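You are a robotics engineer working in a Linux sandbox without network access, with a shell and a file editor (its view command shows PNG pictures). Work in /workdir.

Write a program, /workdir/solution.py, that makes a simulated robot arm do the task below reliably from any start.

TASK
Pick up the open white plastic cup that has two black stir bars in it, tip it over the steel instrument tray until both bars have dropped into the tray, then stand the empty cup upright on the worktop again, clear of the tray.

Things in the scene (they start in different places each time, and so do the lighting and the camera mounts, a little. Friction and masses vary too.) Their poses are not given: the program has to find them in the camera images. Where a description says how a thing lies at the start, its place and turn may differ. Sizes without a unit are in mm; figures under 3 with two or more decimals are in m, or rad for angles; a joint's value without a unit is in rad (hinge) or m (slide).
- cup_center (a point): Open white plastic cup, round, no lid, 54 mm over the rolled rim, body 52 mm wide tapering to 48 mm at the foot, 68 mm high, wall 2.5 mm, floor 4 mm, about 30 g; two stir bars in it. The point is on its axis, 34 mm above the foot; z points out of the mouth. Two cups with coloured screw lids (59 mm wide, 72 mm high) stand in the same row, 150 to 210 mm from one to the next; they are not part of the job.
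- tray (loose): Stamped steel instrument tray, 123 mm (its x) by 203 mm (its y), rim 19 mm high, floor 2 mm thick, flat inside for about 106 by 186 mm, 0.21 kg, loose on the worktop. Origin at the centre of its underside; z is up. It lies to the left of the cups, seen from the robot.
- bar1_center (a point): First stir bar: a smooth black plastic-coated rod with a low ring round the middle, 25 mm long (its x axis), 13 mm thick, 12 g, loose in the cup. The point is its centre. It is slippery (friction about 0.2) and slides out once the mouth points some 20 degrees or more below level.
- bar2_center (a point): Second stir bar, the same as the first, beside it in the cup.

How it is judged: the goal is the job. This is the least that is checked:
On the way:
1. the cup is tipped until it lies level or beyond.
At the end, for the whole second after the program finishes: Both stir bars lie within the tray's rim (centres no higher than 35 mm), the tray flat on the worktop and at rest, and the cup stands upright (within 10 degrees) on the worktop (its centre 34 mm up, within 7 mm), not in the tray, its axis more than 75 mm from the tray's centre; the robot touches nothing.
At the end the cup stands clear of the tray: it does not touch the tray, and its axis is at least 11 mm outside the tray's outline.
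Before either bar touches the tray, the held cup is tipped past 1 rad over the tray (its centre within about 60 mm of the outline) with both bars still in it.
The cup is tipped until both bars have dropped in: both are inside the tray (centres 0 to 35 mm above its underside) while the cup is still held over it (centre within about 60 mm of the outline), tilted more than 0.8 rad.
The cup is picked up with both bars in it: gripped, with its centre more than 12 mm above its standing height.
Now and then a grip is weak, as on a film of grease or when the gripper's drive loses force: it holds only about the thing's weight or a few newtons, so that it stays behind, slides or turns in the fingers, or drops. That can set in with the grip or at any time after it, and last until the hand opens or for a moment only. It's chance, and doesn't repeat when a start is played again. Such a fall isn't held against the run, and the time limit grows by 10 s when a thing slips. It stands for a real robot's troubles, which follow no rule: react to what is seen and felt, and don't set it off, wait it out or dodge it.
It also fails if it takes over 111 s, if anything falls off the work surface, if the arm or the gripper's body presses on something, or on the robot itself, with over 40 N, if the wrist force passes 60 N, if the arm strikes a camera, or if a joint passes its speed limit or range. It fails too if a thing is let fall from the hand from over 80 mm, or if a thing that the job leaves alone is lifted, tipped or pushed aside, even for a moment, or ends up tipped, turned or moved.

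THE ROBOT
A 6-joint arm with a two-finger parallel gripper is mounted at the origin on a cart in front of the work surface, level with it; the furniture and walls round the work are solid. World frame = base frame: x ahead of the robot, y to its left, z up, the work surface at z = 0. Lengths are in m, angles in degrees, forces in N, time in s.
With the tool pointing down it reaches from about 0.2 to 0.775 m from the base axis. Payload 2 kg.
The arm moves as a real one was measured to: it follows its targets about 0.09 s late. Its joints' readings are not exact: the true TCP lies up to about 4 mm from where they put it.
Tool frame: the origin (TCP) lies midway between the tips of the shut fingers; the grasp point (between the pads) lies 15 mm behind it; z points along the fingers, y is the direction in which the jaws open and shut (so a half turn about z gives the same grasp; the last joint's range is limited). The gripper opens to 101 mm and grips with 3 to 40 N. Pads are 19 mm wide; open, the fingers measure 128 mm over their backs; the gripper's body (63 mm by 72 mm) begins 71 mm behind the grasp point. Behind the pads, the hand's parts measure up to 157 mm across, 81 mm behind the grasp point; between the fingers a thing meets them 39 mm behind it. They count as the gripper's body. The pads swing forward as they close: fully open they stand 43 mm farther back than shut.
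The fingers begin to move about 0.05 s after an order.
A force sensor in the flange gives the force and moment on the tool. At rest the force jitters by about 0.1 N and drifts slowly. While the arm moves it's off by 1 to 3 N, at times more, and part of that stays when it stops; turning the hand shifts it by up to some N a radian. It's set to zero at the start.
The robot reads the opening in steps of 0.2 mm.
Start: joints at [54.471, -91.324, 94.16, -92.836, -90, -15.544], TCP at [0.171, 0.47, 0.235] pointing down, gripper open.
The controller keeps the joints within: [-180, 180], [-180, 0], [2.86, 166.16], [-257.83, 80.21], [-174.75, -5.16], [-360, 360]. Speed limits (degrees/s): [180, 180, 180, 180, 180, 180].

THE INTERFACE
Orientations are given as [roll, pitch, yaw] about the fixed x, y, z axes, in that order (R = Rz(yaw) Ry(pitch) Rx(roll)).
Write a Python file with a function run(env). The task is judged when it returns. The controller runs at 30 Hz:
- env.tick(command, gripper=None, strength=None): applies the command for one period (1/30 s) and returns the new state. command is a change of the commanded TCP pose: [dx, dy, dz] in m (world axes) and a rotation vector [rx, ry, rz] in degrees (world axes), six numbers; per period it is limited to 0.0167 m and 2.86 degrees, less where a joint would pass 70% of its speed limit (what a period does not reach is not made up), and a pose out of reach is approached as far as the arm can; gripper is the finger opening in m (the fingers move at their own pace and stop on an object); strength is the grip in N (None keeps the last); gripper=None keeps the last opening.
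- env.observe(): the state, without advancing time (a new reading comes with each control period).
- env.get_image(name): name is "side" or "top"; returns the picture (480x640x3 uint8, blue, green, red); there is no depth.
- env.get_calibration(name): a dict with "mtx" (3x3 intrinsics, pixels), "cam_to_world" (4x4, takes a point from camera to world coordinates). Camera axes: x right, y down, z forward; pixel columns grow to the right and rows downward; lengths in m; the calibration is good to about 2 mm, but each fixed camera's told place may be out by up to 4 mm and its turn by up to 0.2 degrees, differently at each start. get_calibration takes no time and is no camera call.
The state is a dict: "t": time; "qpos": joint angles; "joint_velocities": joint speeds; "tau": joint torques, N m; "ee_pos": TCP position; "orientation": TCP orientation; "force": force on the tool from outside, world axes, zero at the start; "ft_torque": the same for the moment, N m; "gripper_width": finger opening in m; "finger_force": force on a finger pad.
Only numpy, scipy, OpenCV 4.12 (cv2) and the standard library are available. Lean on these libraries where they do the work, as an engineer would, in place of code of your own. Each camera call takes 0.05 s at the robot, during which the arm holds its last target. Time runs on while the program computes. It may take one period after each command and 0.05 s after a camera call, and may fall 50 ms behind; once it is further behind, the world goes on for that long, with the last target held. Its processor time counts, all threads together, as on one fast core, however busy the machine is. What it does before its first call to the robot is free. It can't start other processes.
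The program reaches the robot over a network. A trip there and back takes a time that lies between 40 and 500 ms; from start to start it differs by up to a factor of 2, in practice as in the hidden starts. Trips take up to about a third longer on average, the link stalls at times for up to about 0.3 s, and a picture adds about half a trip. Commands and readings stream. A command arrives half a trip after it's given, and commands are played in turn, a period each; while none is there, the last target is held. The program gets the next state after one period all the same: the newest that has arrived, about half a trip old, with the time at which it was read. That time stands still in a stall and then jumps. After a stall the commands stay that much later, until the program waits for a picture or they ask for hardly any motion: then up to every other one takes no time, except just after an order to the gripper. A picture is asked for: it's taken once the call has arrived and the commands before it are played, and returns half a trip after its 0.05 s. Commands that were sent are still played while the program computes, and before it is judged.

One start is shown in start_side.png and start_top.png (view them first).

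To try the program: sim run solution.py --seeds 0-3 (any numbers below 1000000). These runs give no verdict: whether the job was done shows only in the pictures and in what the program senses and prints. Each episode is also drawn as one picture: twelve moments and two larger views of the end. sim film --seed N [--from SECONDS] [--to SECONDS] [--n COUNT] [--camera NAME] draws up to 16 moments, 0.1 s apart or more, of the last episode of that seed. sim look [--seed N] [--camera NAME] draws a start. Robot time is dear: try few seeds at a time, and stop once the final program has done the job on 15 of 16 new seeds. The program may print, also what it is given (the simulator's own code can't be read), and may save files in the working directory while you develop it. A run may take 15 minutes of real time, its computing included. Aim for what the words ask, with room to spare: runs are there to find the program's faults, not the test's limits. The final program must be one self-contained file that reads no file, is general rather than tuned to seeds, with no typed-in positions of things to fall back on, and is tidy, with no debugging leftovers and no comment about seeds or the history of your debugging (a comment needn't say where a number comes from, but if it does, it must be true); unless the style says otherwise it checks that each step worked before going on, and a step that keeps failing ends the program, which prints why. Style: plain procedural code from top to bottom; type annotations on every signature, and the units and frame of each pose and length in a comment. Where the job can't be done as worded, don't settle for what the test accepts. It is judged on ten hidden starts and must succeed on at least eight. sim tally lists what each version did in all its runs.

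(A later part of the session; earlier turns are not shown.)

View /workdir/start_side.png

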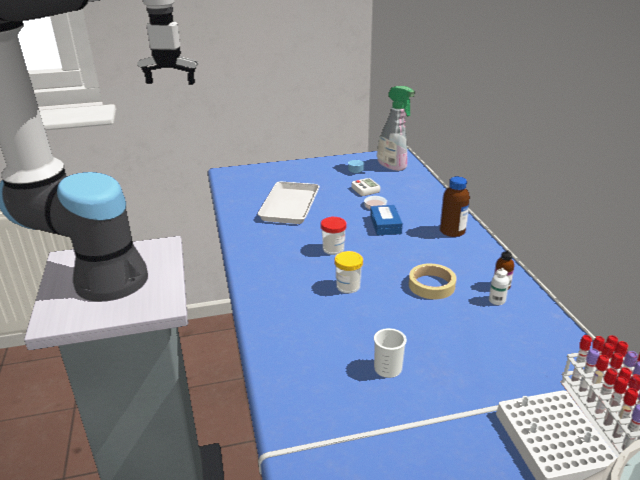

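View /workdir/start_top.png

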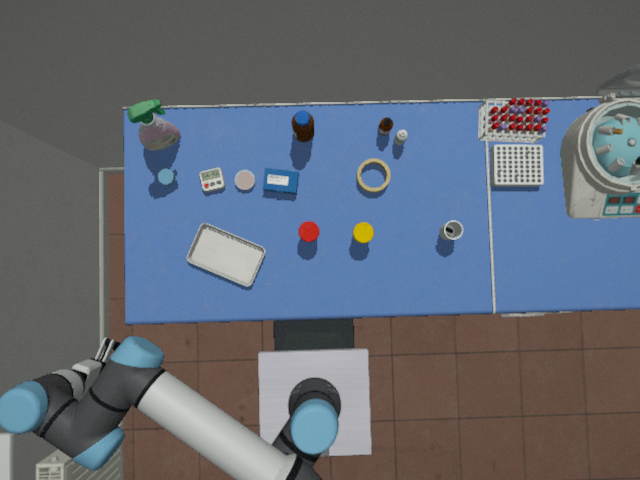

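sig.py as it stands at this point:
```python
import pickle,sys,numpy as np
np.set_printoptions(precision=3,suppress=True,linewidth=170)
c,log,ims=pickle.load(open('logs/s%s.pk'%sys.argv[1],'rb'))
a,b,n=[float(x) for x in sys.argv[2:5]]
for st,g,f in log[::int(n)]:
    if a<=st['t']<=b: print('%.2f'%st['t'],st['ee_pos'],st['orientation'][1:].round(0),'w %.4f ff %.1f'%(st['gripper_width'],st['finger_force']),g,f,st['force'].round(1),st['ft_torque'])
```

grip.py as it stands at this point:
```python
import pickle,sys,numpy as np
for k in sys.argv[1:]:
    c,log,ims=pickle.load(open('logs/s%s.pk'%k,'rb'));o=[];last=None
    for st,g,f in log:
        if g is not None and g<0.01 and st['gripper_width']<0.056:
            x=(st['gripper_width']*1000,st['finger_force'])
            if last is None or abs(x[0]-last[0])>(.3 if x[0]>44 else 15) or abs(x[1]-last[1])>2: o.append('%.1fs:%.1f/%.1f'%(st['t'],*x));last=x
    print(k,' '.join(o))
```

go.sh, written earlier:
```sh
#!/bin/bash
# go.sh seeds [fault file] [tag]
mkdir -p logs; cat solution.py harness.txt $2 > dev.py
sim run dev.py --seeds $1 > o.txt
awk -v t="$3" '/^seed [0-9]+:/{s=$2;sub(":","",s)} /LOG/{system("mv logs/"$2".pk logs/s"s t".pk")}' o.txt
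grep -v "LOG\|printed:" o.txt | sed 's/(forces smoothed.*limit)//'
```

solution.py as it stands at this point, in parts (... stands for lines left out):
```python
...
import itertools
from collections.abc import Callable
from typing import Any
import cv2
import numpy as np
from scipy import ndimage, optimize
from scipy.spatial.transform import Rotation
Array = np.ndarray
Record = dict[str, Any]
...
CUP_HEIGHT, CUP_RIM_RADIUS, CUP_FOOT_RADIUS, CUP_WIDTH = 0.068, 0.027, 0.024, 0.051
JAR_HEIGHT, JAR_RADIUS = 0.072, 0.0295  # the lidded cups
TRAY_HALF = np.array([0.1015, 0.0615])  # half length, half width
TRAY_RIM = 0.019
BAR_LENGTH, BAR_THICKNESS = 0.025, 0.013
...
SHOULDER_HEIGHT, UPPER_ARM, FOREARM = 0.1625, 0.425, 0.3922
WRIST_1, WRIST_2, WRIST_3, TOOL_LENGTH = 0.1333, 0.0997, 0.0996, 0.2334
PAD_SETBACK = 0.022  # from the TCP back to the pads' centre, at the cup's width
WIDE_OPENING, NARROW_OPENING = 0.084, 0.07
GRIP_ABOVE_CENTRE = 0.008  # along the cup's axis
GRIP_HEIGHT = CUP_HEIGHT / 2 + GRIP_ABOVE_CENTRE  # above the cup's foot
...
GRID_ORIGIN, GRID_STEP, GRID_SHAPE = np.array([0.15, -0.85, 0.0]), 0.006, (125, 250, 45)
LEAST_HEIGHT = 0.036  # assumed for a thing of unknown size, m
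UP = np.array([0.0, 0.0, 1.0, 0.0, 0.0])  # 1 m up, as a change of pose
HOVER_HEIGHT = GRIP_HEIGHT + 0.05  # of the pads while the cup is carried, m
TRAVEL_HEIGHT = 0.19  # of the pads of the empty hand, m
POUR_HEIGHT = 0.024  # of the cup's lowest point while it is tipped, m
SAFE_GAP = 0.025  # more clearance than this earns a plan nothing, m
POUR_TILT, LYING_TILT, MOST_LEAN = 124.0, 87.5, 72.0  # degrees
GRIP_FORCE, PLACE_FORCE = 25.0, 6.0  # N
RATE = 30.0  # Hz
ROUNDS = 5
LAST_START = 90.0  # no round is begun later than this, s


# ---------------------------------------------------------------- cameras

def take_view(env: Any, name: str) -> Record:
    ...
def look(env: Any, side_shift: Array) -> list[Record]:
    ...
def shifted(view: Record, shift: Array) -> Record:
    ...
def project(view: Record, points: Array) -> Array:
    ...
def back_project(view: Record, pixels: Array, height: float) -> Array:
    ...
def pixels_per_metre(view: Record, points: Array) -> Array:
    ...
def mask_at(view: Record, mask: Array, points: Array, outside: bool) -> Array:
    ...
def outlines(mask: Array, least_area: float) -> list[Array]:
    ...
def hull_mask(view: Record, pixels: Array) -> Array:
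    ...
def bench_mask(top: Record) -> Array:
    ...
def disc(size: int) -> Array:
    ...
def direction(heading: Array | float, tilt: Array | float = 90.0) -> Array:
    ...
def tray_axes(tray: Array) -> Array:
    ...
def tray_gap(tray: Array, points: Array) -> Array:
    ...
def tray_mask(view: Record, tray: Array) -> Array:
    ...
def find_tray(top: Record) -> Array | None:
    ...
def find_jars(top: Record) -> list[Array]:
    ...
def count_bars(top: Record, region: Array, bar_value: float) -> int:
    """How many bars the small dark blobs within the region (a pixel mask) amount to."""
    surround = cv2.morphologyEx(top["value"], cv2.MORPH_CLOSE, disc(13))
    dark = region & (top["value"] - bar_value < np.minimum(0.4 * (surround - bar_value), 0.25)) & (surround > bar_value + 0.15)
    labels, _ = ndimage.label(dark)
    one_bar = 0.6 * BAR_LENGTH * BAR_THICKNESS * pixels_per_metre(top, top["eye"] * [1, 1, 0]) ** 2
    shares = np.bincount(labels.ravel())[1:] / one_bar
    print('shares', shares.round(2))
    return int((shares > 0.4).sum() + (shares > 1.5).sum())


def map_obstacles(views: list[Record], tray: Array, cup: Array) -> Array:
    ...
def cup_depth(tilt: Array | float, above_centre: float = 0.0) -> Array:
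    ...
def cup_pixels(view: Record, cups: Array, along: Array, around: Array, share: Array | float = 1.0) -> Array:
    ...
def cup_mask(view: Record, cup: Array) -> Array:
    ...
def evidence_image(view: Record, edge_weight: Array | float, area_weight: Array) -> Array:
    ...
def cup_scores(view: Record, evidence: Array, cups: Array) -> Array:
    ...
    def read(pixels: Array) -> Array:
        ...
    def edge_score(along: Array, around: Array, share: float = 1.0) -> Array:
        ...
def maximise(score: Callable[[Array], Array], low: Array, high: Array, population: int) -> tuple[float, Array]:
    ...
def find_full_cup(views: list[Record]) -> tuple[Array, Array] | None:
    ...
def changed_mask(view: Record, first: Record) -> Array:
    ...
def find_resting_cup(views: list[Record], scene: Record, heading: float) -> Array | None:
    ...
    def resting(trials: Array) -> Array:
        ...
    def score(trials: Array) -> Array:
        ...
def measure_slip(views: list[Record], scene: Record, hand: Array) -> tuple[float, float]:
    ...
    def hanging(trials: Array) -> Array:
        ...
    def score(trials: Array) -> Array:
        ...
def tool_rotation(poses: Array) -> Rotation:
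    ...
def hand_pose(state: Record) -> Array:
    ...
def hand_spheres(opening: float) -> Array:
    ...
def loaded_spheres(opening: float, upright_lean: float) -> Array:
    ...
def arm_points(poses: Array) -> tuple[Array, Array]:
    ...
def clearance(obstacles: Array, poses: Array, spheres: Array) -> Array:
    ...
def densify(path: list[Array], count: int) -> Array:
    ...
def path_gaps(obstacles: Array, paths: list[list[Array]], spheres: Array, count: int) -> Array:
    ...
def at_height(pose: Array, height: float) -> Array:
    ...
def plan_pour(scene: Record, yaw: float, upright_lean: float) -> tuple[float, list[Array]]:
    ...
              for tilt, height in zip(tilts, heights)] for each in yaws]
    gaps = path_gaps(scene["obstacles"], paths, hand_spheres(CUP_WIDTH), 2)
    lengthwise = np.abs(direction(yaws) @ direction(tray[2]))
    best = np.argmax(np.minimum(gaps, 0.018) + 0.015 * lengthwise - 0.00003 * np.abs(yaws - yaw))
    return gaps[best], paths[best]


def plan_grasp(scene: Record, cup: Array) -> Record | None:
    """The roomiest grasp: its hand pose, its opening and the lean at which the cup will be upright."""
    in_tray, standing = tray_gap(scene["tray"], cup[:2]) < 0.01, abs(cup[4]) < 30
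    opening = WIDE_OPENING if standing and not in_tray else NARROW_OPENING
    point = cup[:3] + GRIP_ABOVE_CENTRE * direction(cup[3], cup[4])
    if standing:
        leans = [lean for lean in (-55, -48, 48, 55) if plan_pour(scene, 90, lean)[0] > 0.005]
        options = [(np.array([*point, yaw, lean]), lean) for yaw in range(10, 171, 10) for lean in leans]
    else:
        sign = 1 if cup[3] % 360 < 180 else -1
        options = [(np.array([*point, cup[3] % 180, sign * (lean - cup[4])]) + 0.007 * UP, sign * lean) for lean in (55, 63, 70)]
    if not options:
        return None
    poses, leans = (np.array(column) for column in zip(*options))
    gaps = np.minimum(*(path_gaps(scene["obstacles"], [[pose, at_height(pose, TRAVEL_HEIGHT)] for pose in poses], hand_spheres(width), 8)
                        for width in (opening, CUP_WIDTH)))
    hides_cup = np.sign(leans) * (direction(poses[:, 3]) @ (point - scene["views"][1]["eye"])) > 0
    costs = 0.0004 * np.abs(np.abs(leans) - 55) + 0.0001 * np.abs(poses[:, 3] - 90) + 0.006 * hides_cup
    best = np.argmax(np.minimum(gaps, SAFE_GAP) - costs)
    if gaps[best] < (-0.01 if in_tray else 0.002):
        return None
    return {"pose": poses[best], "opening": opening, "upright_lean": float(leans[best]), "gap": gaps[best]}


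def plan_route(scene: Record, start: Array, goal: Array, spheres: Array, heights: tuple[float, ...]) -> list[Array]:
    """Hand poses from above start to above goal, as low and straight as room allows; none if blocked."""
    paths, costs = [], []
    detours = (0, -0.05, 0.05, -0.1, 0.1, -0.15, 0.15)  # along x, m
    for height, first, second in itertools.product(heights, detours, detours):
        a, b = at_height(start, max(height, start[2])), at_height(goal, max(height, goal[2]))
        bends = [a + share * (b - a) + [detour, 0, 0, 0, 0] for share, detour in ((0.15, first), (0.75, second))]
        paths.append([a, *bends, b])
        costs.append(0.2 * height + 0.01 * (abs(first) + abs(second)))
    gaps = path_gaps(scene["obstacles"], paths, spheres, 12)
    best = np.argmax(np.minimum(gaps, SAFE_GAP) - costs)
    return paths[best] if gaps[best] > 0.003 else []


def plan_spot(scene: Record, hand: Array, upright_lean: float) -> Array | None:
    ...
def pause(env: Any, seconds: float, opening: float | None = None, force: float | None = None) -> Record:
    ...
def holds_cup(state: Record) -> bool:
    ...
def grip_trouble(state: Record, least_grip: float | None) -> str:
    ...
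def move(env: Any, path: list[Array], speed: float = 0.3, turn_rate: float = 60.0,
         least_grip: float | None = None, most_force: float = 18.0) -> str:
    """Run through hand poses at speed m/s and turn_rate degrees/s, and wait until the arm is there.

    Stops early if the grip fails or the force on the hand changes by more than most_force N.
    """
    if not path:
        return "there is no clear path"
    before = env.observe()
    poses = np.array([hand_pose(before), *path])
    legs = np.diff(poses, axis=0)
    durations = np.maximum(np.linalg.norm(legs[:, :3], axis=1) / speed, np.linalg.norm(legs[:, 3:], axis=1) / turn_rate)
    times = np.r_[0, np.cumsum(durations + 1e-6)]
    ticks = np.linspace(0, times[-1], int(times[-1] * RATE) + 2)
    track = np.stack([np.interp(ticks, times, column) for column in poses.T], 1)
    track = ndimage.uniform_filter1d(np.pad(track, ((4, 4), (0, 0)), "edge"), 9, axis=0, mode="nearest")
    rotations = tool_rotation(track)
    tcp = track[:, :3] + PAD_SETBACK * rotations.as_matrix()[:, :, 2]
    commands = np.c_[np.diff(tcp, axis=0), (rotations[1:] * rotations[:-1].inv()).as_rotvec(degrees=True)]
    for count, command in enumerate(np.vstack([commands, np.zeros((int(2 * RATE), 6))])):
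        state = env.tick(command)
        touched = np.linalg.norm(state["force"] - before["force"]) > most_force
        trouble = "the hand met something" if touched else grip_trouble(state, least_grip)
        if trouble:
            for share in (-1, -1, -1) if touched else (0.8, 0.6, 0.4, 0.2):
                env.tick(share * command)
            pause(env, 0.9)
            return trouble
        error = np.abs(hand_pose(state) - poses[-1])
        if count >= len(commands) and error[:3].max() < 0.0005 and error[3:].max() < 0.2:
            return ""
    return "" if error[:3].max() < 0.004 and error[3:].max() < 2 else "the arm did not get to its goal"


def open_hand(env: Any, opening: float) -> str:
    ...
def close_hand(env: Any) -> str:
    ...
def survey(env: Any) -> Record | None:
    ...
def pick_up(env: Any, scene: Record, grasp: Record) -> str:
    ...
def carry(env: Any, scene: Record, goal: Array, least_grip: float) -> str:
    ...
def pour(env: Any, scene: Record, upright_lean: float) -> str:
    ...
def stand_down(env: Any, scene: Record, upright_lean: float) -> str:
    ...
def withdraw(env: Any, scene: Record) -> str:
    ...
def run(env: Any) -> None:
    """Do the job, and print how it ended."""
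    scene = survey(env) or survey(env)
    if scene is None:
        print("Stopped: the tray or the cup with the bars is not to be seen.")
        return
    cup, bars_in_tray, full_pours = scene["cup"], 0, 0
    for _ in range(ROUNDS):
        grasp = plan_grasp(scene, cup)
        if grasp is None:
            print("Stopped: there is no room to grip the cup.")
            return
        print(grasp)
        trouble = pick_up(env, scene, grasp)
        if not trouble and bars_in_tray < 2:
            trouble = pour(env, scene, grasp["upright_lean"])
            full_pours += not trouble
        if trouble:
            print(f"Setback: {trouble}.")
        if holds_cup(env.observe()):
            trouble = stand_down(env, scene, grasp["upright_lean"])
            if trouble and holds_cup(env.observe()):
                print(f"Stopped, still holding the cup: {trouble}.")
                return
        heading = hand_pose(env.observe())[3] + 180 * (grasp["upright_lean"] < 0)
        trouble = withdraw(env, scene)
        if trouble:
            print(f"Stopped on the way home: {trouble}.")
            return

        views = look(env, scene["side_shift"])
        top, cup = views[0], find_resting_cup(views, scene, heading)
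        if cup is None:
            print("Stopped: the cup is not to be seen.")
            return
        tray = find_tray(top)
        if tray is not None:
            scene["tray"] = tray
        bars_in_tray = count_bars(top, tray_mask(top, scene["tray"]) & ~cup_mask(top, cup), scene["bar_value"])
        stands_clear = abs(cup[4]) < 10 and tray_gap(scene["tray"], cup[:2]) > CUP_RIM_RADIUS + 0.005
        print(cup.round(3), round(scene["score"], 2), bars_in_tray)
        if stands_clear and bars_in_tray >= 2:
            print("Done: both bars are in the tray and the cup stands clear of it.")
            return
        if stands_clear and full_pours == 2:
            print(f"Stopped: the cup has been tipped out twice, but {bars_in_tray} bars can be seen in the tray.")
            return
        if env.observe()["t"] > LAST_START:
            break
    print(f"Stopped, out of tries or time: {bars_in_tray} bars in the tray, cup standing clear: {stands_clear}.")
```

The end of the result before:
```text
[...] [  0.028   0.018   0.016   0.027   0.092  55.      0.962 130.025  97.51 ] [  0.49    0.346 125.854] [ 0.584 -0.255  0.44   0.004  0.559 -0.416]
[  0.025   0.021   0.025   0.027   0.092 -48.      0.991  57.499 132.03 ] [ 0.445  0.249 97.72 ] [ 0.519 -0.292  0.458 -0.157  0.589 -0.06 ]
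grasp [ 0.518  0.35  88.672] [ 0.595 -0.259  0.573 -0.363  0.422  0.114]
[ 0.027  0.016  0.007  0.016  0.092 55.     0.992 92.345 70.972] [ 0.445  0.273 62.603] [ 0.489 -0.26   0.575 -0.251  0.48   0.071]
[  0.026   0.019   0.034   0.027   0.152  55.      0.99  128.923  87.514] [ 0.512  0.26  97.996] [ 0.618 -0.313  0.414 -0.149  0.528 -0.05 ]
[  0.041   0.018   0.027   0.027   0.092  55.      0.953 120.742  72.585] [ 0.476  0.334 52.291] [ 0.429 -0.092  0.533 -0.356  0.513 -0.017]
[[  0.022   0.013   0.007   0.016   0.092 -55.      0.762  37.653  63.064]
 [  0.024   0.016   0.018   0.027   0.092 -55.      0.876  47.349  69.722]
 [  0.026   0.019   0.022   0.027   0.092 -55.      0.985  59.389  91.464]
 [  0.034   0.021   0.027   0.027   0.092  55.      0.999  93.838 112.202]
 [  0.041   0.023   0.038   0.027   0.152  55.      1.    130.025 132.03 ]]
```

```bash
cd /workdir; python3 - <<'E'
s=open('solution.py').read()
def rep(a,b,n=1):
    global s
    assert s.count(a)==n,a
    s=s.replace(a,b)
a=s.index("def move(");b=s.index("    for count, command in enumerate")
s=s[:a]+'''def path_commands(path: list[Array], speed: float, turn_rate: float) -> Array:
    """Controller commands (n, 6) that run smoothly through hand poses, at no more than speed m/s
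    and turn_rate degrees/s for the hand and LINK_RATE for each link of the arm."""
    poses = densify(path, 12)
    links = np.diff(arm_points(poses)[0], axis=1)
    links /= np.linalg.norm(links, axis=-1, keepdims=True)
    swings = np.degrees(np.linalg.norm(np.diff(links, axis=0), axis=-1).max(1))
    shifts, turns = (np.linalg.norm(part, axis=1) for part in np.hsplit(np.diff(poses, axis=0), [3]))
    times = np.r_[0, np.cumsum(np.max([shifts / speed, turns / turn_rate, swings / LINK_RATE], axis=0) + 1e-6)]
    ticks = np.linspace(0, times[-1], int(times[-1] * RATE) + 2)
    track = np.stack([np.interp(ticks, times, column) for column in poses.T], 1)
    track = ndimage.uniform_filter1d(np.pad(track, ((4, 4), (0, 0)), "edge"), 9, axis=0, mode="nearest")
    rotations = tool_rotation(track)
    tcp = track[:, :3] + PAD_SETBACK * rotations.as_matrix()[:, :, 2]
    return np.c_[np.diff(tcp, axis=0), (rotations[1:] * rotations[:-1].inv()).as_rotvec(degrees=True)]


def move(env: Any, path: list[Array], speed: float = 0.3, turn_rate: float = 60.0,
         least_grip: float | None = None, most_force: float = 18.0) -> str:
    """Run through hand poses at speed m/s and turn_rate degrees/s, and wait until the arm is there.

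    Stops early if the grip fails or the force on the hand changes by more than most_force N.
    """
    if not path:
        return "there is no clear path"
    before = env.observe()
    commands = path_commands([hand_pose(before), *path], speed, turn_rate)
'''+s[b:]
rep("hand_pose(state) - poses[-1]","hand_pose(state) - path[-1]")
rep("RATE = 30.0  # Hz\n","LINK_RATE = 65.0  # degrees/s\nRATE = 30.0  # Hz\n")
a=s.index("def plan_grasp(");b=s.index("def plan_route(")
s=s[:a]+'''def plan_grasp(scene: Record, cup: Array) -> Record | None:
    """The roomiest grasp: its hand pose, its opening and the lean at which the cup will be upright."""
    point = cup[:3] + GRIP_ABOVE_CENTRE * direction(cup[3], cup[4])
    if abs(cup[4]) < 30:
        for_pouring = [lean for lean in (-55, -48, 48, 55) if plan_pour(scene, 90, lean)[0] > 0.005]
        options = [(np.array([*point, yaw, lean]), lean) for yaw in range(0, 181, 10) for lean in for_pouring]
    else:
        sign = 1 if cup[3] % 360 < 180 else -1
        over_rim = np.array([*point, cup[3] % 180, -sign * cup[4]]) + 0.007 * UP
        options = [(over_rim + [0, 0, 0, 0, sign * lean], sign * lean) for lean in (55, 63, 70)]
    if not options:
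        return None
    poses, leans = (np.array(column) for column in zip(*options))
    columns = [[pose, at_height(pose, TRAVEL_HEIGHT)] for pose in poses]
    wide, narrow, closed = (path_gaps(scene["obstacles"], columns, hand_spheres(width), 8)
                            for width in (WIDE_OPENING, NARROW_OPENING, CUP_WIDTH))
    openings = np.where(np.minimum(narrow, SAFE_GAP / 2) > wide + 0.002, NARROW_OPENING, WIDE_OPENING)
    gaps = np.minimum(np.where(openings == WIDE_OPENING, wide, narrow), closed)
    hides_cup = np.sign(leans) * (direction(poses[:, 3]) @ (point - scene["views"][1]["eye"])) > 0
    costs = 0.0004 * np.abs(np.abs(leans) - 55) + 0.0001 * np.abs(poses[:, 3] - 90) + 0.006 * hides_cup
    best = np.argmax(np.minimum(gaps, SAFE_GAP) - costs * (gaps.max() > 0.012))
    may_brush_tray = tray_gap(scene["tray"], cup[:2]) < 0
    if gaps[best] < (-0.01 if may_brush_tray else 0.002):
        return None
    return {"pose": poses[best], "opening": float(openings[best]), "upright_lean": float(leans[best]), "gap": gaps[best]}


'''+s[b:]
rep("print(grasp)","print(np.round(grasp['pose'],3).tolist(), grasp['opening'], round(grasp['gap'],3), round(env.observe()['t'],1))")
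rep("    print('shares', shares.round(2))\n","    print('shares', shares[shares>.2].round(2))\n")
open('solution.py','w').write(s)
E
export OMP_NUM_THREADS=1 OPENBLAS_NUM_THREADS=1; python3 t5.py 1 6 | grep -v "^\[  0" 
cat > f.txt <<'E'
_F={}
def _fault(s,g,f):
    st=s.e.observe(); h=hand_pose(st)
    if 'L' not in _F and st['finger_force']>15: _F['L']=h[4]; _F['p']=h[:3]
    if 'L' in _F and 'n' not in _F and eval(TRIG): _F['n']=0; _F['w']=st['gripper_width']; print('FAULT at',round(st['t'],1))
    if 'n' in _F:
        _F['n']+=1
        if _F['n']<=DUR: return _F['w']+DW,3
        if _F['n']==DUR+1: return s.g,s.f
    return g,f
E
cat > fault.sh <<'E'
# seed trigger duration dw
(cat f.txt; echo "TRIG,DUR,DW='$2',$3,$4") > c.txt; ./go.sh $1 c.txt f | grep -v "^1 run"
E
chmod +x fault.sh
./fault.sh 11 'abs(h[4]-_F["L"])>60' 12 0.012; ./fault.sh 13 'abs(h[4]-_F["L"])>30' 14 0.0012
```

```text
[ 0.027  0.016  0.007  0.016  0.092 55.     0.992 92.345 70.972] [ 0.445  0.273 62.603] [ 0.489 -0.26   0.575 -0.251  0.48   0.071]
[[  0.005   0.013   0.007   0.016   0.092 -55.      0.762  37.653  63.064]
 [  0.024   0.016   0.018   0.027   0.092 -55.      0.88   47.44   70.057]
 [  0.026   0.019   0.022   0.027   0.092 -55.      0.985  59.525  91.659]
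 [  0.034   0.021   0.027   0.027   0.092  55.      0.999  93.092 111.969]
 [  0.041   0.023   0.038   0.027   0.152  55.      1.    130.025 132.03 ]]
seed 11: ran (71.04 s, 3.33 s of it while the program computed)
  peaks : {'wrist_N': 13.73, 'joint_speed': 0.42}
    [0.506, -0.399, 0.042, 90.0, -55.0] 0.084 0.028 2.4
    lift -1 0.0005 1.88
    FAULT at 21.2
    Setback: the grip went weak.
    shares []
    [4.93000e-01 2.08000e-01 2.60000e-02 2.39614e+02 8.74780e+01] 1.13 0
    [0.489, 0.201, 0.034, 59.614, 32.478] 0.084 0.011 30.2
    hover -5 -0.0087 0.92
    shares [0.83 0.88]
    [ 0.338  0.228  0.035 -3.361  0.252] 1.86 2
    Done: both bars are in the tray and the cup stands clear of it.
seed 11 drawn, picture: /workdir/pics/film_27_11.png
seed 13: ran (68.38 s, 3.49 s of it while the program computed)
  peaks : {'wrist_N': 19.03, 'joint_speed': 0.54}
    [0.582, -0.083, 0.042, 120.0, -55.0] 0.084 0.032 2.5
    lift -2 -0.0003 1.38
    FAULT at 18.6
    Setback: the grip went weak.
    shares []
    [5.29000e-01 3.46000e-01 2.80000e-02 2.72238e+02 9.06270e+01] 1.14 0
    [0.529, 0.338, 0.035, 92.238, 35.627] 0.084 0.011 27.6
    hover 0 -0.0085 1.7
    shares [0.98 1.14]
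    [ 3.7800e-01  3.4900e-01  3.6000e-02  6.7794e+01 -2.5420e+00] 2.02 2
    Done: both bars are in the tray and the cup stands clear of it.
seed 13 drawn, picture: /workdir/pics/film_28_13.png
```

View /workdir/pics/film_28_13.png

```bash
cd /workdir; python3 sig.py 13f 17 66 9 | cut -c1-100; python3 grip.py 11f 13f
```

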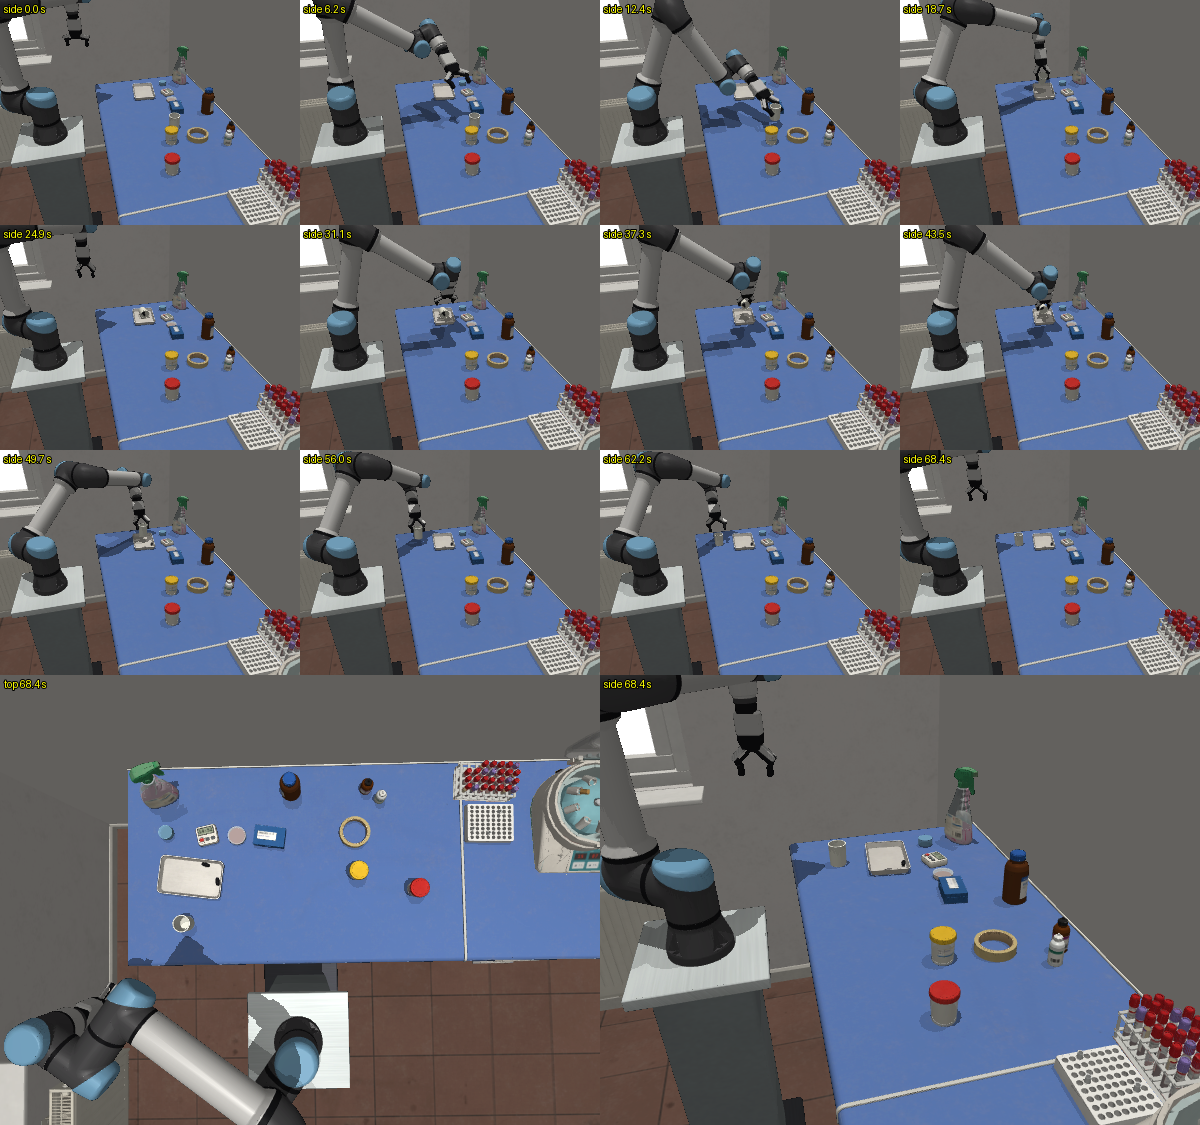

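```text
17.09 [0.524 0.343 0.079] [55. 90.] w 0.0500 ff 24.5 0.0 25.0 [ 0.7  3.9 -2.8] [1.548 0.008 0.008]
17.41 [0.524 0.343 0.079] [55. 90.] w 0.0500 ff 24.5 0.0 25.0 [ 0.7  3.8 -2.3] [1.536 0.011 0.013]
17.65 [0.524 0.343 0.079] [55. 90.] w 0.0500 ff 24.5 0.0 25.0 [ 0.6  3.9 -2.1] [1.505 0.007 0.003]
18.02 [0.523 0.345 0.066] [50. 90.] w 0.0500 ff 24.6 0.0 25.0 [ 0.4  4.6 -2.8] [ 1.57  -0.003  0.004
18.29 [0.523 0.348 0.066] [37. 90.] w 0.0500 ff 24.6 0.0 25.0 [ 0.2  3.1 -1.4] [1.144 0.001 0.001]
18.62 [0.523 0.353 0.064] [23. 90.] w 0.0499 ff 24.7 0.0 25.0 [ 0.6  1.1 -1.1] [0.76  0.005 0.015]
18.86 [0.523 0.357 0.061] [11. 90.] w 0.0499 ff 24.7 0.0 25.0 [ 0.5 -0.4 -0.1] [0.327 0.072 0.002]
19.20 [0.523 0.364 0.046] [-6. 90.] w 0.0499 ff 24.7 0.0 25.0 [ 0.7 -1.7 -0.1] [-0.208  0.007  0.006
19.52 [0.524 0.37  0.036] [-22.  90.] w 0.0511 ff 0.0 0.0 25.0 [-0.1 -4.  -0.3] [-0.675 -0.002  0.01
19.80 [0.525 0.373 0.033] [-31.  90.] w 0.0441 ff 2.0 0.0 25.0 [ 4.7 -5.3  3.9] [-0.265 -1.201 -0.63
20.11 [0.525 0.373 0.033] [-32.  90.] w 0.0412 ff 20.6 0.0 25.0 [ -2.2 -11.7  15.4] [-0.268  0.839  
20.43 [0.525 0.373 0.033] [-32.  90.] w 0.0412 ff 20.6 0.063192 25.0 [ -2.4 -11.7  15.4] [-0.276  0.
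20.70 [0.525 0.373 0.033] [-32.  90.] w 0.0412 ff 20.6 0.063192 25.0 [ -2.4 -11.7  15.4] [-0.285  0.
21.01 [0.524 0.373 0.032] [-32.  90.] w 0.0568 ff 0.0 0.063192 25.0 [ 0.4 -4.7 -1.2] [-0.969  0.019 
21.32 [0.524 0.373 0.032] [-32.  90.] w 0.0632 ff 0.0 0.063192 25.0 [ 0.5 -4.2 -1.1] [-0.965  0.003 
21.51 [0.524 0.373 0.032] [-32.  90.] w 0.0632 ff 0.0 0.063192 25.0 [ 0.5 -4.4 -1.2] [-0.962 -0.    
21.87 [0.524 0.373 0.037] [-32.  90.] w 0.0632 ff 0.0 0.063192 25.0 [ 0.8 -4.6 -2.1] [-1.001 -0.002 
22.20 [0.524 0.373 0.05 ] [-32.  90.] w 0.0632 ff 0.0 0.063192 25.0 [ 0.9 -4.9 -2. ] [-0.97  -0.005 
22.46 [0.525 0.373 0.077] [-32.  90.] w 0.0632 ff 0.0 0.063192 25.0 [ 0.2 -4.7 -1. ] [-0.916  0.006 
22.76 [0.525 0.373 0.083] [-32.  90.] w 0.0632 ff 0.0 0.063192 25.0 [ 0.4 -4.3 -2. ] [-0.946  0.003 
23.07 [0.525 0.373 0.083] [-32.  90.] w 0.0632 ff 0.0 0.063192 25.0 [ 0.8 -4.2 -1.8] [-0.952 -0.003 
23.40 [0.524 0.373 0.1  ] [-32.  90.] w 0.0632 ff 0.0 0.063192 25.0 [ 0.3 -4.4 -0.9] [-0.817  0.011 
23.69 [0.523 0.373 0.136] [-32.  90.] w 0.0632 ff 0.0 0.063192 25.0 [ 1.6 -5.1 -1.8] [-0.964 -0.136 
24.00 [0.471 0.388 0.181] [-27.  87.] w 0.0632 ff 0.0 0.063192 25.0 [ 1.3 -4.5 -0.5] [-0.833  0.024 
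24.31 [0.385 0.412 0.196] [-19.  82.] w 0.0632 ff 0.0 0.063192 25.0 [ 0.9 -1.9 -0.3] [-0.596  0.082 
24.62 [0.297 0.436 0.212] [-11.  77.] w 0.0632 ff 0.0 0.063192 25.0 [ 0.4 -2.  -0.8] [-0.341  0.079 
24.93 [0.213 0.459 0.227] [-4. 72.] w 0.0632 ff 0.0 0.063192 25.0 [0.1 1.2 1.2] [-0.052  0.13   0.01
25.22 [0.171 0.47  0.235] [-0. 70.] w 0.0632 ff 0.0 0.063192 25.0 [-0.4  0.4  0.1] [0.034 0.072 0.02
27.91 [0.171 0.47  0.235] [ 0. 70.] w 0.0632 ff 0.0 0.084 25.0 [0.9 0.2 0.2] [-0.005 -0.001  0.02 ]
28.13 [0.171 0.47  0.235] [ 0. 70.] w 0.0632 ff 0.0 0.084 25.0 [0.6 0.3 0.1] [-0.007  0.004  0.019]
28.48 [0.171 0.47  0.235] [ 0. 70.] w 0.0841 ff 0.0 0.084 25.0 [0.6 0.1 0.5] [-0.01   0.     0.013]
28.82 [0.171 0.47  0.235] [ 0. 70.] w 0.0841 ff 0.0 0.084 25.0 [ 0.4 -0.1 -0. ] [-0.004  0.     0.01
29.10 [0.174 0.469 0.235] [-0. 70.] w 0.0841 ff 0.0 0.084 25.0 [-0.6 -0.3  0.1] [0.076 0.149 0.011]
29.42 [0.238 0.448 0.223] [-7. 74.] w 0.0841 ff 0.0 0.084 25.0 [-0.8 -0.7 -0.6] [-0.182  0.064  0.00
29.68 [0.311 0.424 0.21 ] [-14.  79.] w 0.0841 ff 0.0 0.084 25.0 [-0.7 -2.4 -0.2] [-0.382  0.142  0.
30.00 [0.397 0.396 0.195] [-22.  84.] w 0.0841 ff 0.0 0.084 25.0 [-0.2 -2.9  0.2] [-0.684  0.08   0.
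30.31 [0.481 0.368 0.18 ] [-31.  89.] w 0.0841 ff 0.0 0.084 25.0 [ 0.3 -5.1 -1.1] [-0.928 -0.029 -0.
30.61 [0.528 0.351 0.133] [-35.  92.] w 0.0841 ff 0.0 0.084 25.0 [ 2.1 -5.2 -0.9] [-1.067 -0.143 -0.
30.88 [0.529 0.351 0.077] [-36.  92.] w 0.0841 ff 0.0 0.084 25.0 [ 0.3 -4.7 -3.1] [-1.169 -0.04   0.
31.18 [0.529 0.351 0.072] [-36.  92.] w 0.0841 ff 0.0 0.084 25.0 [ 0.3 -5.1 -1. ] [-1.066 -0.035  0.
31.48 [0.529 0.351 0.072] [-36.  92.] w 0.0841 ff 0.0 0.084 25.0 [ 0.6 -5.  -1.3] [-1.074 -0.045  0.
31.81 [0.529 0.351 0.066] [-36.  92.] w 0.0841 ff 0.0 0.084 25.0 [ 0.5 -4.7 -1.2] [-1.049 -0.042  0.
32.11 [0.529 0.351 0.045] [-36.  92.] w 0.0841 ff 0.0 0.084 25.0 [ 0.8 -4.7 -1.5] [-1.091 -0.046  0.
32.39 [0.529 0.351 0.037] [-36.  92.] w 0.0841 ff 0.0 0.084 25.0 [ 0.7 -4.4 -1.1] [-1.072 -0.046  0.
32.64 [0.529 0.351 0.037] [-36.  92.] w 0.0841 ff 0.0 0.084 25.0 [ 0.9 -4.7 -1.1] [-1.063 -0.043  0.
33.02 [0.529 0.351 0.037] [-36.  92.] w 0.0841 ff 0.0 0.084 25.0 [ 0.8 -4.5 -1. ] [-1.069 -0.048  0.
33.28 [0.529 0.351 0.033] [-36.  92.] w 0.0841 ff 0.0 0.084 25.0 [ 0.1 -4.5 -1.1] [-1.063 -0.04   0.
33.58 [0.529 0.351 0.028] [-36.  92.] w 0.0841 ff 0.0 0.084 25.0 [ 0.3 -5.2 -1.4] [-1.065 -0.036 -0.
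33.90 [0.529 0.351 0.021] [-36.  92.] w 0.0841 ff 0.0 0.084 25.0 [ 0.9 -4.7 -1.2] [-1.063 -0.053  0.
34.17 [0.529 0.351 0.017] [-36.  92.] w 0.0841 ff 0.0 0.0 25.0 [ 0.6 -4.6 -1.2] [-1.063 -0.036  0.00
34.50 [0.529 0.351 0.017] [-36.  92.] w 0.0841 ff 0.0 0.0 25.0 [ 0.3 -4.4 -1.3] [-1.052 -0.034 -0.00
34.76 [0.529 0.351 0.017] [-36.  92.] w 0.0836 ff 0.0 0.0 25.0 [ 0.3 -4.3 -1.6] [-1.058 -0.051 -0.00
35.11 [0.529 0.351 0.017] [-36.  92.] w 0.0506 ff 22.9 0.0 25.0 [-1.9 -7.5  3.9] [-0.822  0.603  0.4
35.38 [0.529 0.351 0.017] [-36.  92.] w 0.0506 ff 22.9 0.0 25.0 [-1.8 -7.4  3.6] [-0.814  0.591  0.4
35.72 [0.529 0.351 0.017] [-36.  92.] w 0.0506 ff 22.9 0.0 25.0 [-1.8 -7.5  3.8] [-0.819  0.586  0.4
36.01 [0.529 0.351 0.02 ] [-36.  92.] w 0.0505 ff 24.8 0.0 25.0 [ 0.4 -5.1 -2.6] [-1.148 -0.047  0.0
36.32 [0.529 0.351 0.037] [-36.  92.] w 0.0505 ff 24.8 0.0 25.0 [ 0.4 -4.6 -1.8] [-1.189 -0.053  0.0
36.57 [0.529 0.351 0.06 ] [-36.  92.] w 0.0505 ff 24.8 0.0 25.0 [ 0.5 -4.8 -2.4] [-1.16  -0.046 -0. 
36.88 [0.529 0.351 0.074] [-36.  92.] w 0.0505 ff 24.8 0.0 25.0 [ 0.5 -4.6 -2.4] [-1.173 -0.038 -0. 
37.21 [0.529 0.351 0.074] [-36.  92.] w 0.0505 ff 24.8 0.0 25.0 [ 0.3 -4.7 -2.6] [-1.175 -0.04   0.0
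37.51 [0.529 0.351 0.074] [-36.  92.] w 0.0505 ff 24.8 0.0 25.0 [ 0.6 -5.  -2.7] [-1.217 -0.045  0. 
37.79 [0.528 0.35  0.072] [-28.  92.] w 0.0505 ff 24.8 0.0 25.0 [ 0.1 -4.8 -1.9] [-1.036 -0.028 -0.0
38.11 [0.527 0.349 0.07 ] [-10.  92.] w 0.0505 ff 24.9 0.0 25.0 [ 0.4 -2.6 -0.6] [-0.354 -0.01   0.0
38.41 [0.526 0.346 0.07 ] [ 8. 91.] w 0.0505 ff 24.9 0.0 25.0 [ 0.4 -1.1 -0.4] [0.257 0.01  0.014]
38.72 [0.525 0.344 0.072] [24. 91.] w 0.0505 ff 24.9 0.0 25.0 [ 0.1  0.8 -0.1] [0.795 0.015 0.012]
39.01 [0.524 0.343 0.075] [41. 90.] w 0.0505 ff 24.9 0.0 25.0 [ 1.3  4.6 -2.7] [1.51  0.005 0.019]
39.23 [0.524 0.343 0.078] [51. 90.] w 0.0505 ff 24.9 0.0 25.0 [ 0.5  4.1 -2.7] [1.567 0.001 0.004]
39.61 [0.523 0.343 0.079] [55. 90.] w 0.0505 ff 24.9 0.0 25.0 [ 0.3  4.  -2.7] [ 1.52  -0.003  0.004
39.82 [0.524 0.343 0.079] [55. 90.] w 0.0505 ff 25.0 0.0 25.0 [ 0.2  3.9 -2.6] [ 1.551 -0.015  0.015
40.22 [0.524 0.343 0.079] [55. 90.] w 0.0505 ff 25.0 0.0 25.0 [ 0.   4.4 -2.2] [ 1.509 -0.003  0.005
40.48 [0.523 0.344 0.069] [53. 90.] w 0.0505 ff 25.0 0.0 25.0 [ 0.5  4.1 -2.6] [ 1.609 -0.006 -0.   
40.77 [0.523 0.347 0.066] [41. 90.] w 0.0505 ff 25.0 0.0 25.0 [ 0.2  2.6 -1.9] [ 1.238 -0.003  0.016
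41.03 [0.523 0.351 0.065] [28. 90.] w 0.0505 ff 25.0 0.0 25.0 [ 0.7  1.2 -1.6] [ 0.895 -0.002  0.008
41.41 [0.524 0.358 0.06 ] [ 9. 90.] w 0.0505 ff 25.0 0.0 25.0 [ 0.2 -0.2 -0.8] [0.306 0.005 0.014]
41.72 [0.524 0.364 0.046] [-6. 90.] w 0.0505 ff 25.0 0.0 25.0 [ 0.4 -1.6 -1.3] [-0.22   0.001  0.012
42.01 [0.524 0.369 0.037] [-20.  90.] w 0.0505 ff 25.0 0.0 25.0 [ 0.2 -3.1 -0.9] [-0.707  0.001  0.0
42.32 [0.524 0.372 0.032] [-31.  90.] w 0.0505 ff 25.0 0.0 25.0 [ 0.2 -4.6 -2. ] [-1.12  -0.     0.0
42.61 [0.524 0.373 0.032] [-32.  90.] w 0.0505 ff 25.0 0.0 25.0 [ 0.3 -4.8 -1.7] [-1.081  0.006  0.0
42.89 [0.524 0.373 0.032] [-32.  90.] w 0.0505 ff 25.0 0.0 25.0 [ 0.2 -4.4 -1.8] [-1.081  0.001  0.0
43.22 [0.524 0.373 0.033] [-33.  90.] w 0.0505 ff 25.0 0.0 25.0 [ 0.6 -4.  -1.8] [-1.094  0.002 -0.0
43.49 [0.524 0.375 0.035] [-37.  90.] w 0.0505 ff 25.0 0.0 25.0 [ 0.4 -5.  -2.5] [-1.232 -0.006  0.0
43.71 [0.524 0.376 0.036] [-40.  90.] w 0.0505 ff 25.0 0.0 25.0 [ 0.2 -4.8 -2.7] [-1.291 -0.001  0.0
44.10 [0.524 0.377 0.04 ] [-46.  90.] w 0.0505 ff 24.8 0.0 25.0 [ 0.3 -5.9 -2.9] [-1.459  0.007  0.0
44.42 [0.524 0.379 0.043] [-51.  90.] w 0.0505 ff 24.7 0.0 25.0 [ 0.3 -6.4 -3.8] [-1.545 -0.004  0.0
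44.65 [0.524 0.38  0.045] [-55.  90.] w 0.0505 ff 24.7 0.0 25.0 [ 0.1 -6.1 -3.9] [-1.618  0.001  0.0
45.01 [0.524 0.381 0.049] [-60.  90.] w 0.0505 ff 24.7 0.0 25.0 [ 0.2 -6.3 -4.3] [-1.742 -0.005  0.0
45.31 [0.524 0.382 0.051] [-65.  90.] w 0.0505 ff 24.7 0.0 25.0 [ 0.7 -6.4 -4.7] [-1.821 -0.015  0.0
45.56 [0.524 0.382 0.053] [-68.  90.] w 0.0505 ff 24.7 0.0 25.0 [ 0.5 -7.  -5.6] [-1.892 -0.005  0.0
45.89 [0.524 0.382 0.053] [-69.  90.] w 0.0505 ff 24.7 0.0 25.0 [ 0.6 -6.7 -5.3] [-1.898 -0.015  0.0
46.19 [0.524 0.382 0.053] [-69.  90.] w 0.0505 ff 24.7 0.0 25.0 [ 0.5 -6.6 -5.2] [-1.896 -0.01   0.0
46.51 [0.524 0.382 0.053] [-69.  90.] w 0.0505 ff 24.7 0.0 25.0 [ 0.7 -6.7 -5.3] [-1.892 -0.013  0.0
46.82 [0.524 0.382 0.053] [-69.  90.] w 0.0505 ff 24.7 0.0 25.0 [ 0.8 -6.7 -5.6] [-1.892 -0.012  0.0
47.09 [0.524 0.382 0.053] [-69.  90.] w 0.0505 ff 24.7 0.0 25.0 [ 0.6 -6.9 -5.1] [-1.896 -0.014  0.0
47.42 [0.523 0.382 0.058] [-69.  90.] w 0.0505 ff 24.7 0.0 25.0 [ 0.3 -6.5 -5.4] [-1.939 -0.006  0.0
47.63 [0.524 0.382 0.069] [-67.  90.] w 0.0505 ff 24.7 0.0 25.0 [ 0.8 -7.3 -5.5] [-1.969  0.001  0.0
47.94 [0.523 0.379 0.07 ] [-53.  90.] w 0.0505 ff 24.7 0.0 25.0 [ 0.5 -5.4 -4.1] [-1.589  0.    -0.0
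48.29 [0.523 0.373 0.066] [-32.  90.] w 0.0505 ff 24.8 0.0 25.0 [ 1.  -4.5 -1.8] [-1.032 -0.01   0.0
48.59 [0.524 0.367 0.065] [-14.  90.] w 0.0505 ff 24.8 0.0 25.0 [ 0.5 -2.9 -0.5] [-0.475 -0.003  0.0
48.92 [0.524 0.359 0.066] [ 5. 90.] w 0.0505 ff 24.9 0.0 25.0 [ 0.4  0.5 -0.2] [0.168 0.003 0.015]
49.21 [0.523 0.353 0.069] [22. 90.] w 0.0505 ff 24.9 0.0 25.0 [ 0.7  1.5 -0. ] [0.705 0.    0.004]
49.51 [0.523 0.347 0.074] [40. 90.] w 0.0505 ff 24.9 0.0 25.0 [ 0.5  3.4 -1.6] [1.183 0.003 0.011]
49.81 [0.523 0.344 0.078] [54. 90.] w 0.0505 ff 24.9 0.0 25.0 [ 0.3  4.6 -2.8] [1.529 0.003 0.004]
50.12 [0.524 0.343 0.079] [55. 90.] w 0.0505 ff 24.9 0.0 25.0 [ 0.4  4.  -2.5] [ 1.48  -0.001  0.   
50.41 [0.524 0.343 0.079] [55. 90.] w 0.0505 ff 24.9 0.0 25.0 [ 0.2  4.2 -2.4] [ 1.484 -0.007  0.005
50.72 [0.517 0.343 0.079] [55. 90.] w 0.0505 ff 24.9 0.0 25.0 [ 1.2  3.6 -1.6] [ 1.479 -0.072  0.113
51.00 [0.47  0.343 0.08 ] [55. 90.] w 0.0505 ff 24.9 0.0 25.0 [-0.   3.3 -2.4] [1.467 0.005 0.012]
51.29 [0.414 0.343 0.08 ] [55. 90.] w 0.0505 ff 24.9 0.0 25.0 [ 0.3  3.8 -2.6] [ 1.477 -0.018  0.039
51.61 [0.375 0.343 0.08 ] [55. 90.] w 0.0505 ff 24.9 0.0 25.0 [-0.3  4.  -2.8] [ 1.482  0.069 -0.084
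51.90 [0.374 0.343 0.08 ] [55. 90.] w 0.0505 ff 24.9 0.0 25.0 [ 0.7  4.2 -2.8] [1.487 0.005 0.012]
52.22 [0.374 0.343 0.08 ] [55. 90.] w 0.0505 ff 24.9 0.0 25.0 [ 0.7  4.4 -2.7] [1.481 0.007 0.01 ]
52.51 [0.374 0.343 0.08 ] [55. 90.] w 0.0505 ff 24.9 0.0 25.0 [ 0.6  4.3 -2.8] [1.483 0.005 0.009]
52.82 [0.374 0.343 0.08 ] [55. 90.] w 0.0505 ff 24.9 0.0 25.0 [ 0.5  4.2 -2.9] [1.483 0.008 0.012]
55.38 [0.374 0.343 0.08 ] [55. 90.] w 0.0505 ff 24.9 0.0 6.0 [ 0.6  4.2 -2.9] [1.481 0.015 0.004]
55.65 [0.374 0.343 0.08 ] [55. 90.] w 0.0505 ff 24.9 0.0 6.0 [ 0.9  4.  -2.6] [1.489 0.004 0.013]
55.97 [0.374 0.343 0.079] [55. 90.] w 0.0514 ff 8.0 0.0 6.0 [ 0.8  4.3 -2.7] [1.449 0.007 0.012]
56.26 [0.374 0.343 0.071] [55. 90.] w 0.0514 ff 8.0 0.0 6.0 [ 0.5  4.5 -1.9] [1.444 0.    0.005]
56.56 [0.374 0.343 0.054] [55. 90.] w 0.0514 ff 8.0 0.0 6.0 [ 0.8  4.2 -2.4] [ 1.503 -0.001  0.005]
56.89 [0.373 0.343 0.048] [55. 90.] w 0.0514 ff 8.0 0.0 6.0 [ 0.1  4.2 -2.3] [1.487 0.001 0.   ]
57.18 [0.374 0.343 0.048] [55. 90.] w 0.0514 ff 8.0 0.0 6.0 [-0.2  3.7 -2.3] [ 1.484 -0.002  0.01 ]
57.48 [0.374 0.343 0.048] [55. 90.] w 0.0514 ff 8.0 0.0 6.0 [ 0.7  4.1 -2.2] [1.48  0.003 0.004]
57.77 [0.374 0.343 0.045] [55. 90.] w 0.0514 ff 8.0 0.0 6.0 [ 0.8  4.1 -2.3] [1.473 0.001 0.007]
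58.08 [0.374 0.343 0.041] [55. 90.] w 0.0514 ff 8.0 0.0 6.0 [ 0.2  4.1 -2.2] [ 1.475 -0.003 -0.001]
58.37 [0.374 0.343 0.038] [55. 90.] w 0.0514 ff 8.0 0.0 6.0 [ 0.3  3.6 -2.2] [1.482 0.004 0.002]
58.67 [0.373 0.343 0.035] [55. 90.] w 0.0514 ff 6.2 0.0 6.0 [-4.4  1.1  7.7] [-1.739  0.964 -1.183]
58.98 [0.373 0.343 0.031] [55. 90.] w 0.0512 ff 5.1 0.0 6.0 [-4.7  2.6  6.3] [-1.083  1.188 -1.482]
59.26 [0.373 0.343 0.03 ] [55. 90.] w 0.0509 ff 6.1 0.0 6.0 [ 0.   3.8 -2.1] [ 1.461 -0.011  0.009]
59.55 [0.374 0.343 0.03 ] [55. 90.] w 0.0509 ff 6.2 0.07292 25.0 [ 0.2  4.3 -2.3] [ 1.479 -0.004  0.
59.86 [0.374 0.343 0.03 ] [55. 90.] w 0.0509 ff 6.2 0.07292 25.0 [ 0.4  4.  -2.2] [ 1.481 -0.004 -0.
60.20 [0.374 0.343 0.03 ] [55. 90.] w 0.0559 ff 0.0 0.07292 25.0 [ 0.   3.9 -1.4] [ 1.372 -0.002  0.
60.42 [0.374 0.343 0.03 ] [55. 90.] w 0.0730 ff 0.0 0.07292 25.0 [ 0.4  3.9 -1.6] [1.372 0.    0.005
60.79 [0.374 0.343 0.03 ] [55. 90.] w 0.0730 ff 0.0 0.07292 25.0 [ 0.3  4.  -1.7] [ 1.375 -0.005  0.
61.08 [0.373 0.343 0.031] [55. 90.] w 0.0730 ff 0.0 0.07292 25.0 [ 0.5  4.3 -2.6] [ 1.425 -0.     0.
61.39 [0.374 0.343 0.058] [55. 90.] w 0.0730 ff 0.0 0.07292 25.0 [ 0.1  4.6 -1.3] [ 1.372 -0.004  0.
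61.62 [0.374 0.344 0.077] [55. 90.] w 0.0730 ff 0.0 0.07292 25.0 [ 0.9  3.8 -1.4] [1.328 0.012 0.007
61.99 [0.374 0.343 0.08 ] [55. 90.] w 0.0730 ff 0.0 0.07292 25.0 [ 0.4  3.9 -2.3] [ 1.378 -0.002  0.
62.30 [0.374 0.343 0.08 ] [55. 90.] w 0.0730 ff 0.0 0.07292 25.0 [ 0.3  3.9 -2.2] [ 1.381 -0.005  0.
62.59 [0.373 0.343 0.103] [55. 90.] w 0.0730 ff 0.0 0.07292 25.0 [ 0.3  4.6 -3.5] [ 1.52  -0.016 -0.
62.88 [0.362 0.35  0.172] [52. 89.] w 0.0730 ff 0.0 0.07292 25.0 [ 1.5  4.6 -0.8] [ 1.268 -0.091  0.
63.13 [0.318 0.376 0.192] [40. 85.] w 0.0730 ff 0.0 0.07292 25.0 [-2.3  2.   1.4] [ 0.924  0.223 -0.
63.44 [0.262 0.411 0.207] [25. 79.] w 0.0730 ff 0.0 0.07292 25.0 [ 1.3  1.8 -1.1] [ 0.724 -0.138  0.
63.79 [0.193 0.455 0.228] [ 6. 72.] w 0.0730 ff 0.0 0.07292 25.0 [-0.9  0.7  1.1] [0.162 0.066 0.003
64.10 [0.171 0.47  0.236] [ 0. 70.] w 0.0730 ff 0.0 0.07292 25.0 [ 0.1 -0.3  0.3] [-0.007  0.025  0.
64.37 [0.171 0.47  0.235] [ 0. 70.] w 0.0730 ff 0.0 0.07292 25.0 [0.  0.2 0.2] [-0.003  0.002  0.005
11f 10.2s:53.7/0.2 10.3s:52.6/0.2 10.3s:49.2/26.7 21.9s:49.7/4.3 21.9s:50.8/0.0 22.0s:54.7/0.0 22.4s:54.3/3.6 22.4s:51.1/1.2 22.4s:46.8/0.5 22.5s:43.6/21.3 37.8s:54.7/0.1 37.8s:51.7/7.5 37.9s:50.8/21.9 38.8s:50.6/24.8 58.6s:51.5/7.9 61.6s:51.5/5.9 62.1s:51.2/5.3
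13f 9.6s:55.8/0.4 9.6s:53.7/0.3 9.6s:50.5/7.7 9.6s:50.0/23.7 19.2s:50.8/2.5 19.4s:51.1/0.0 19.8s:48.2/3.6 19.8s:44.1/2.0 19.8s:41.3/20.8 35.0s:55.8/0.2 35.0s:51.5/6.4 35.0s:50.6/22.5 35.9s:50.5/24.8 55.8s:51.4/8.0 58.7s:51.4/5.8 59.0s:51.1/5.0
```

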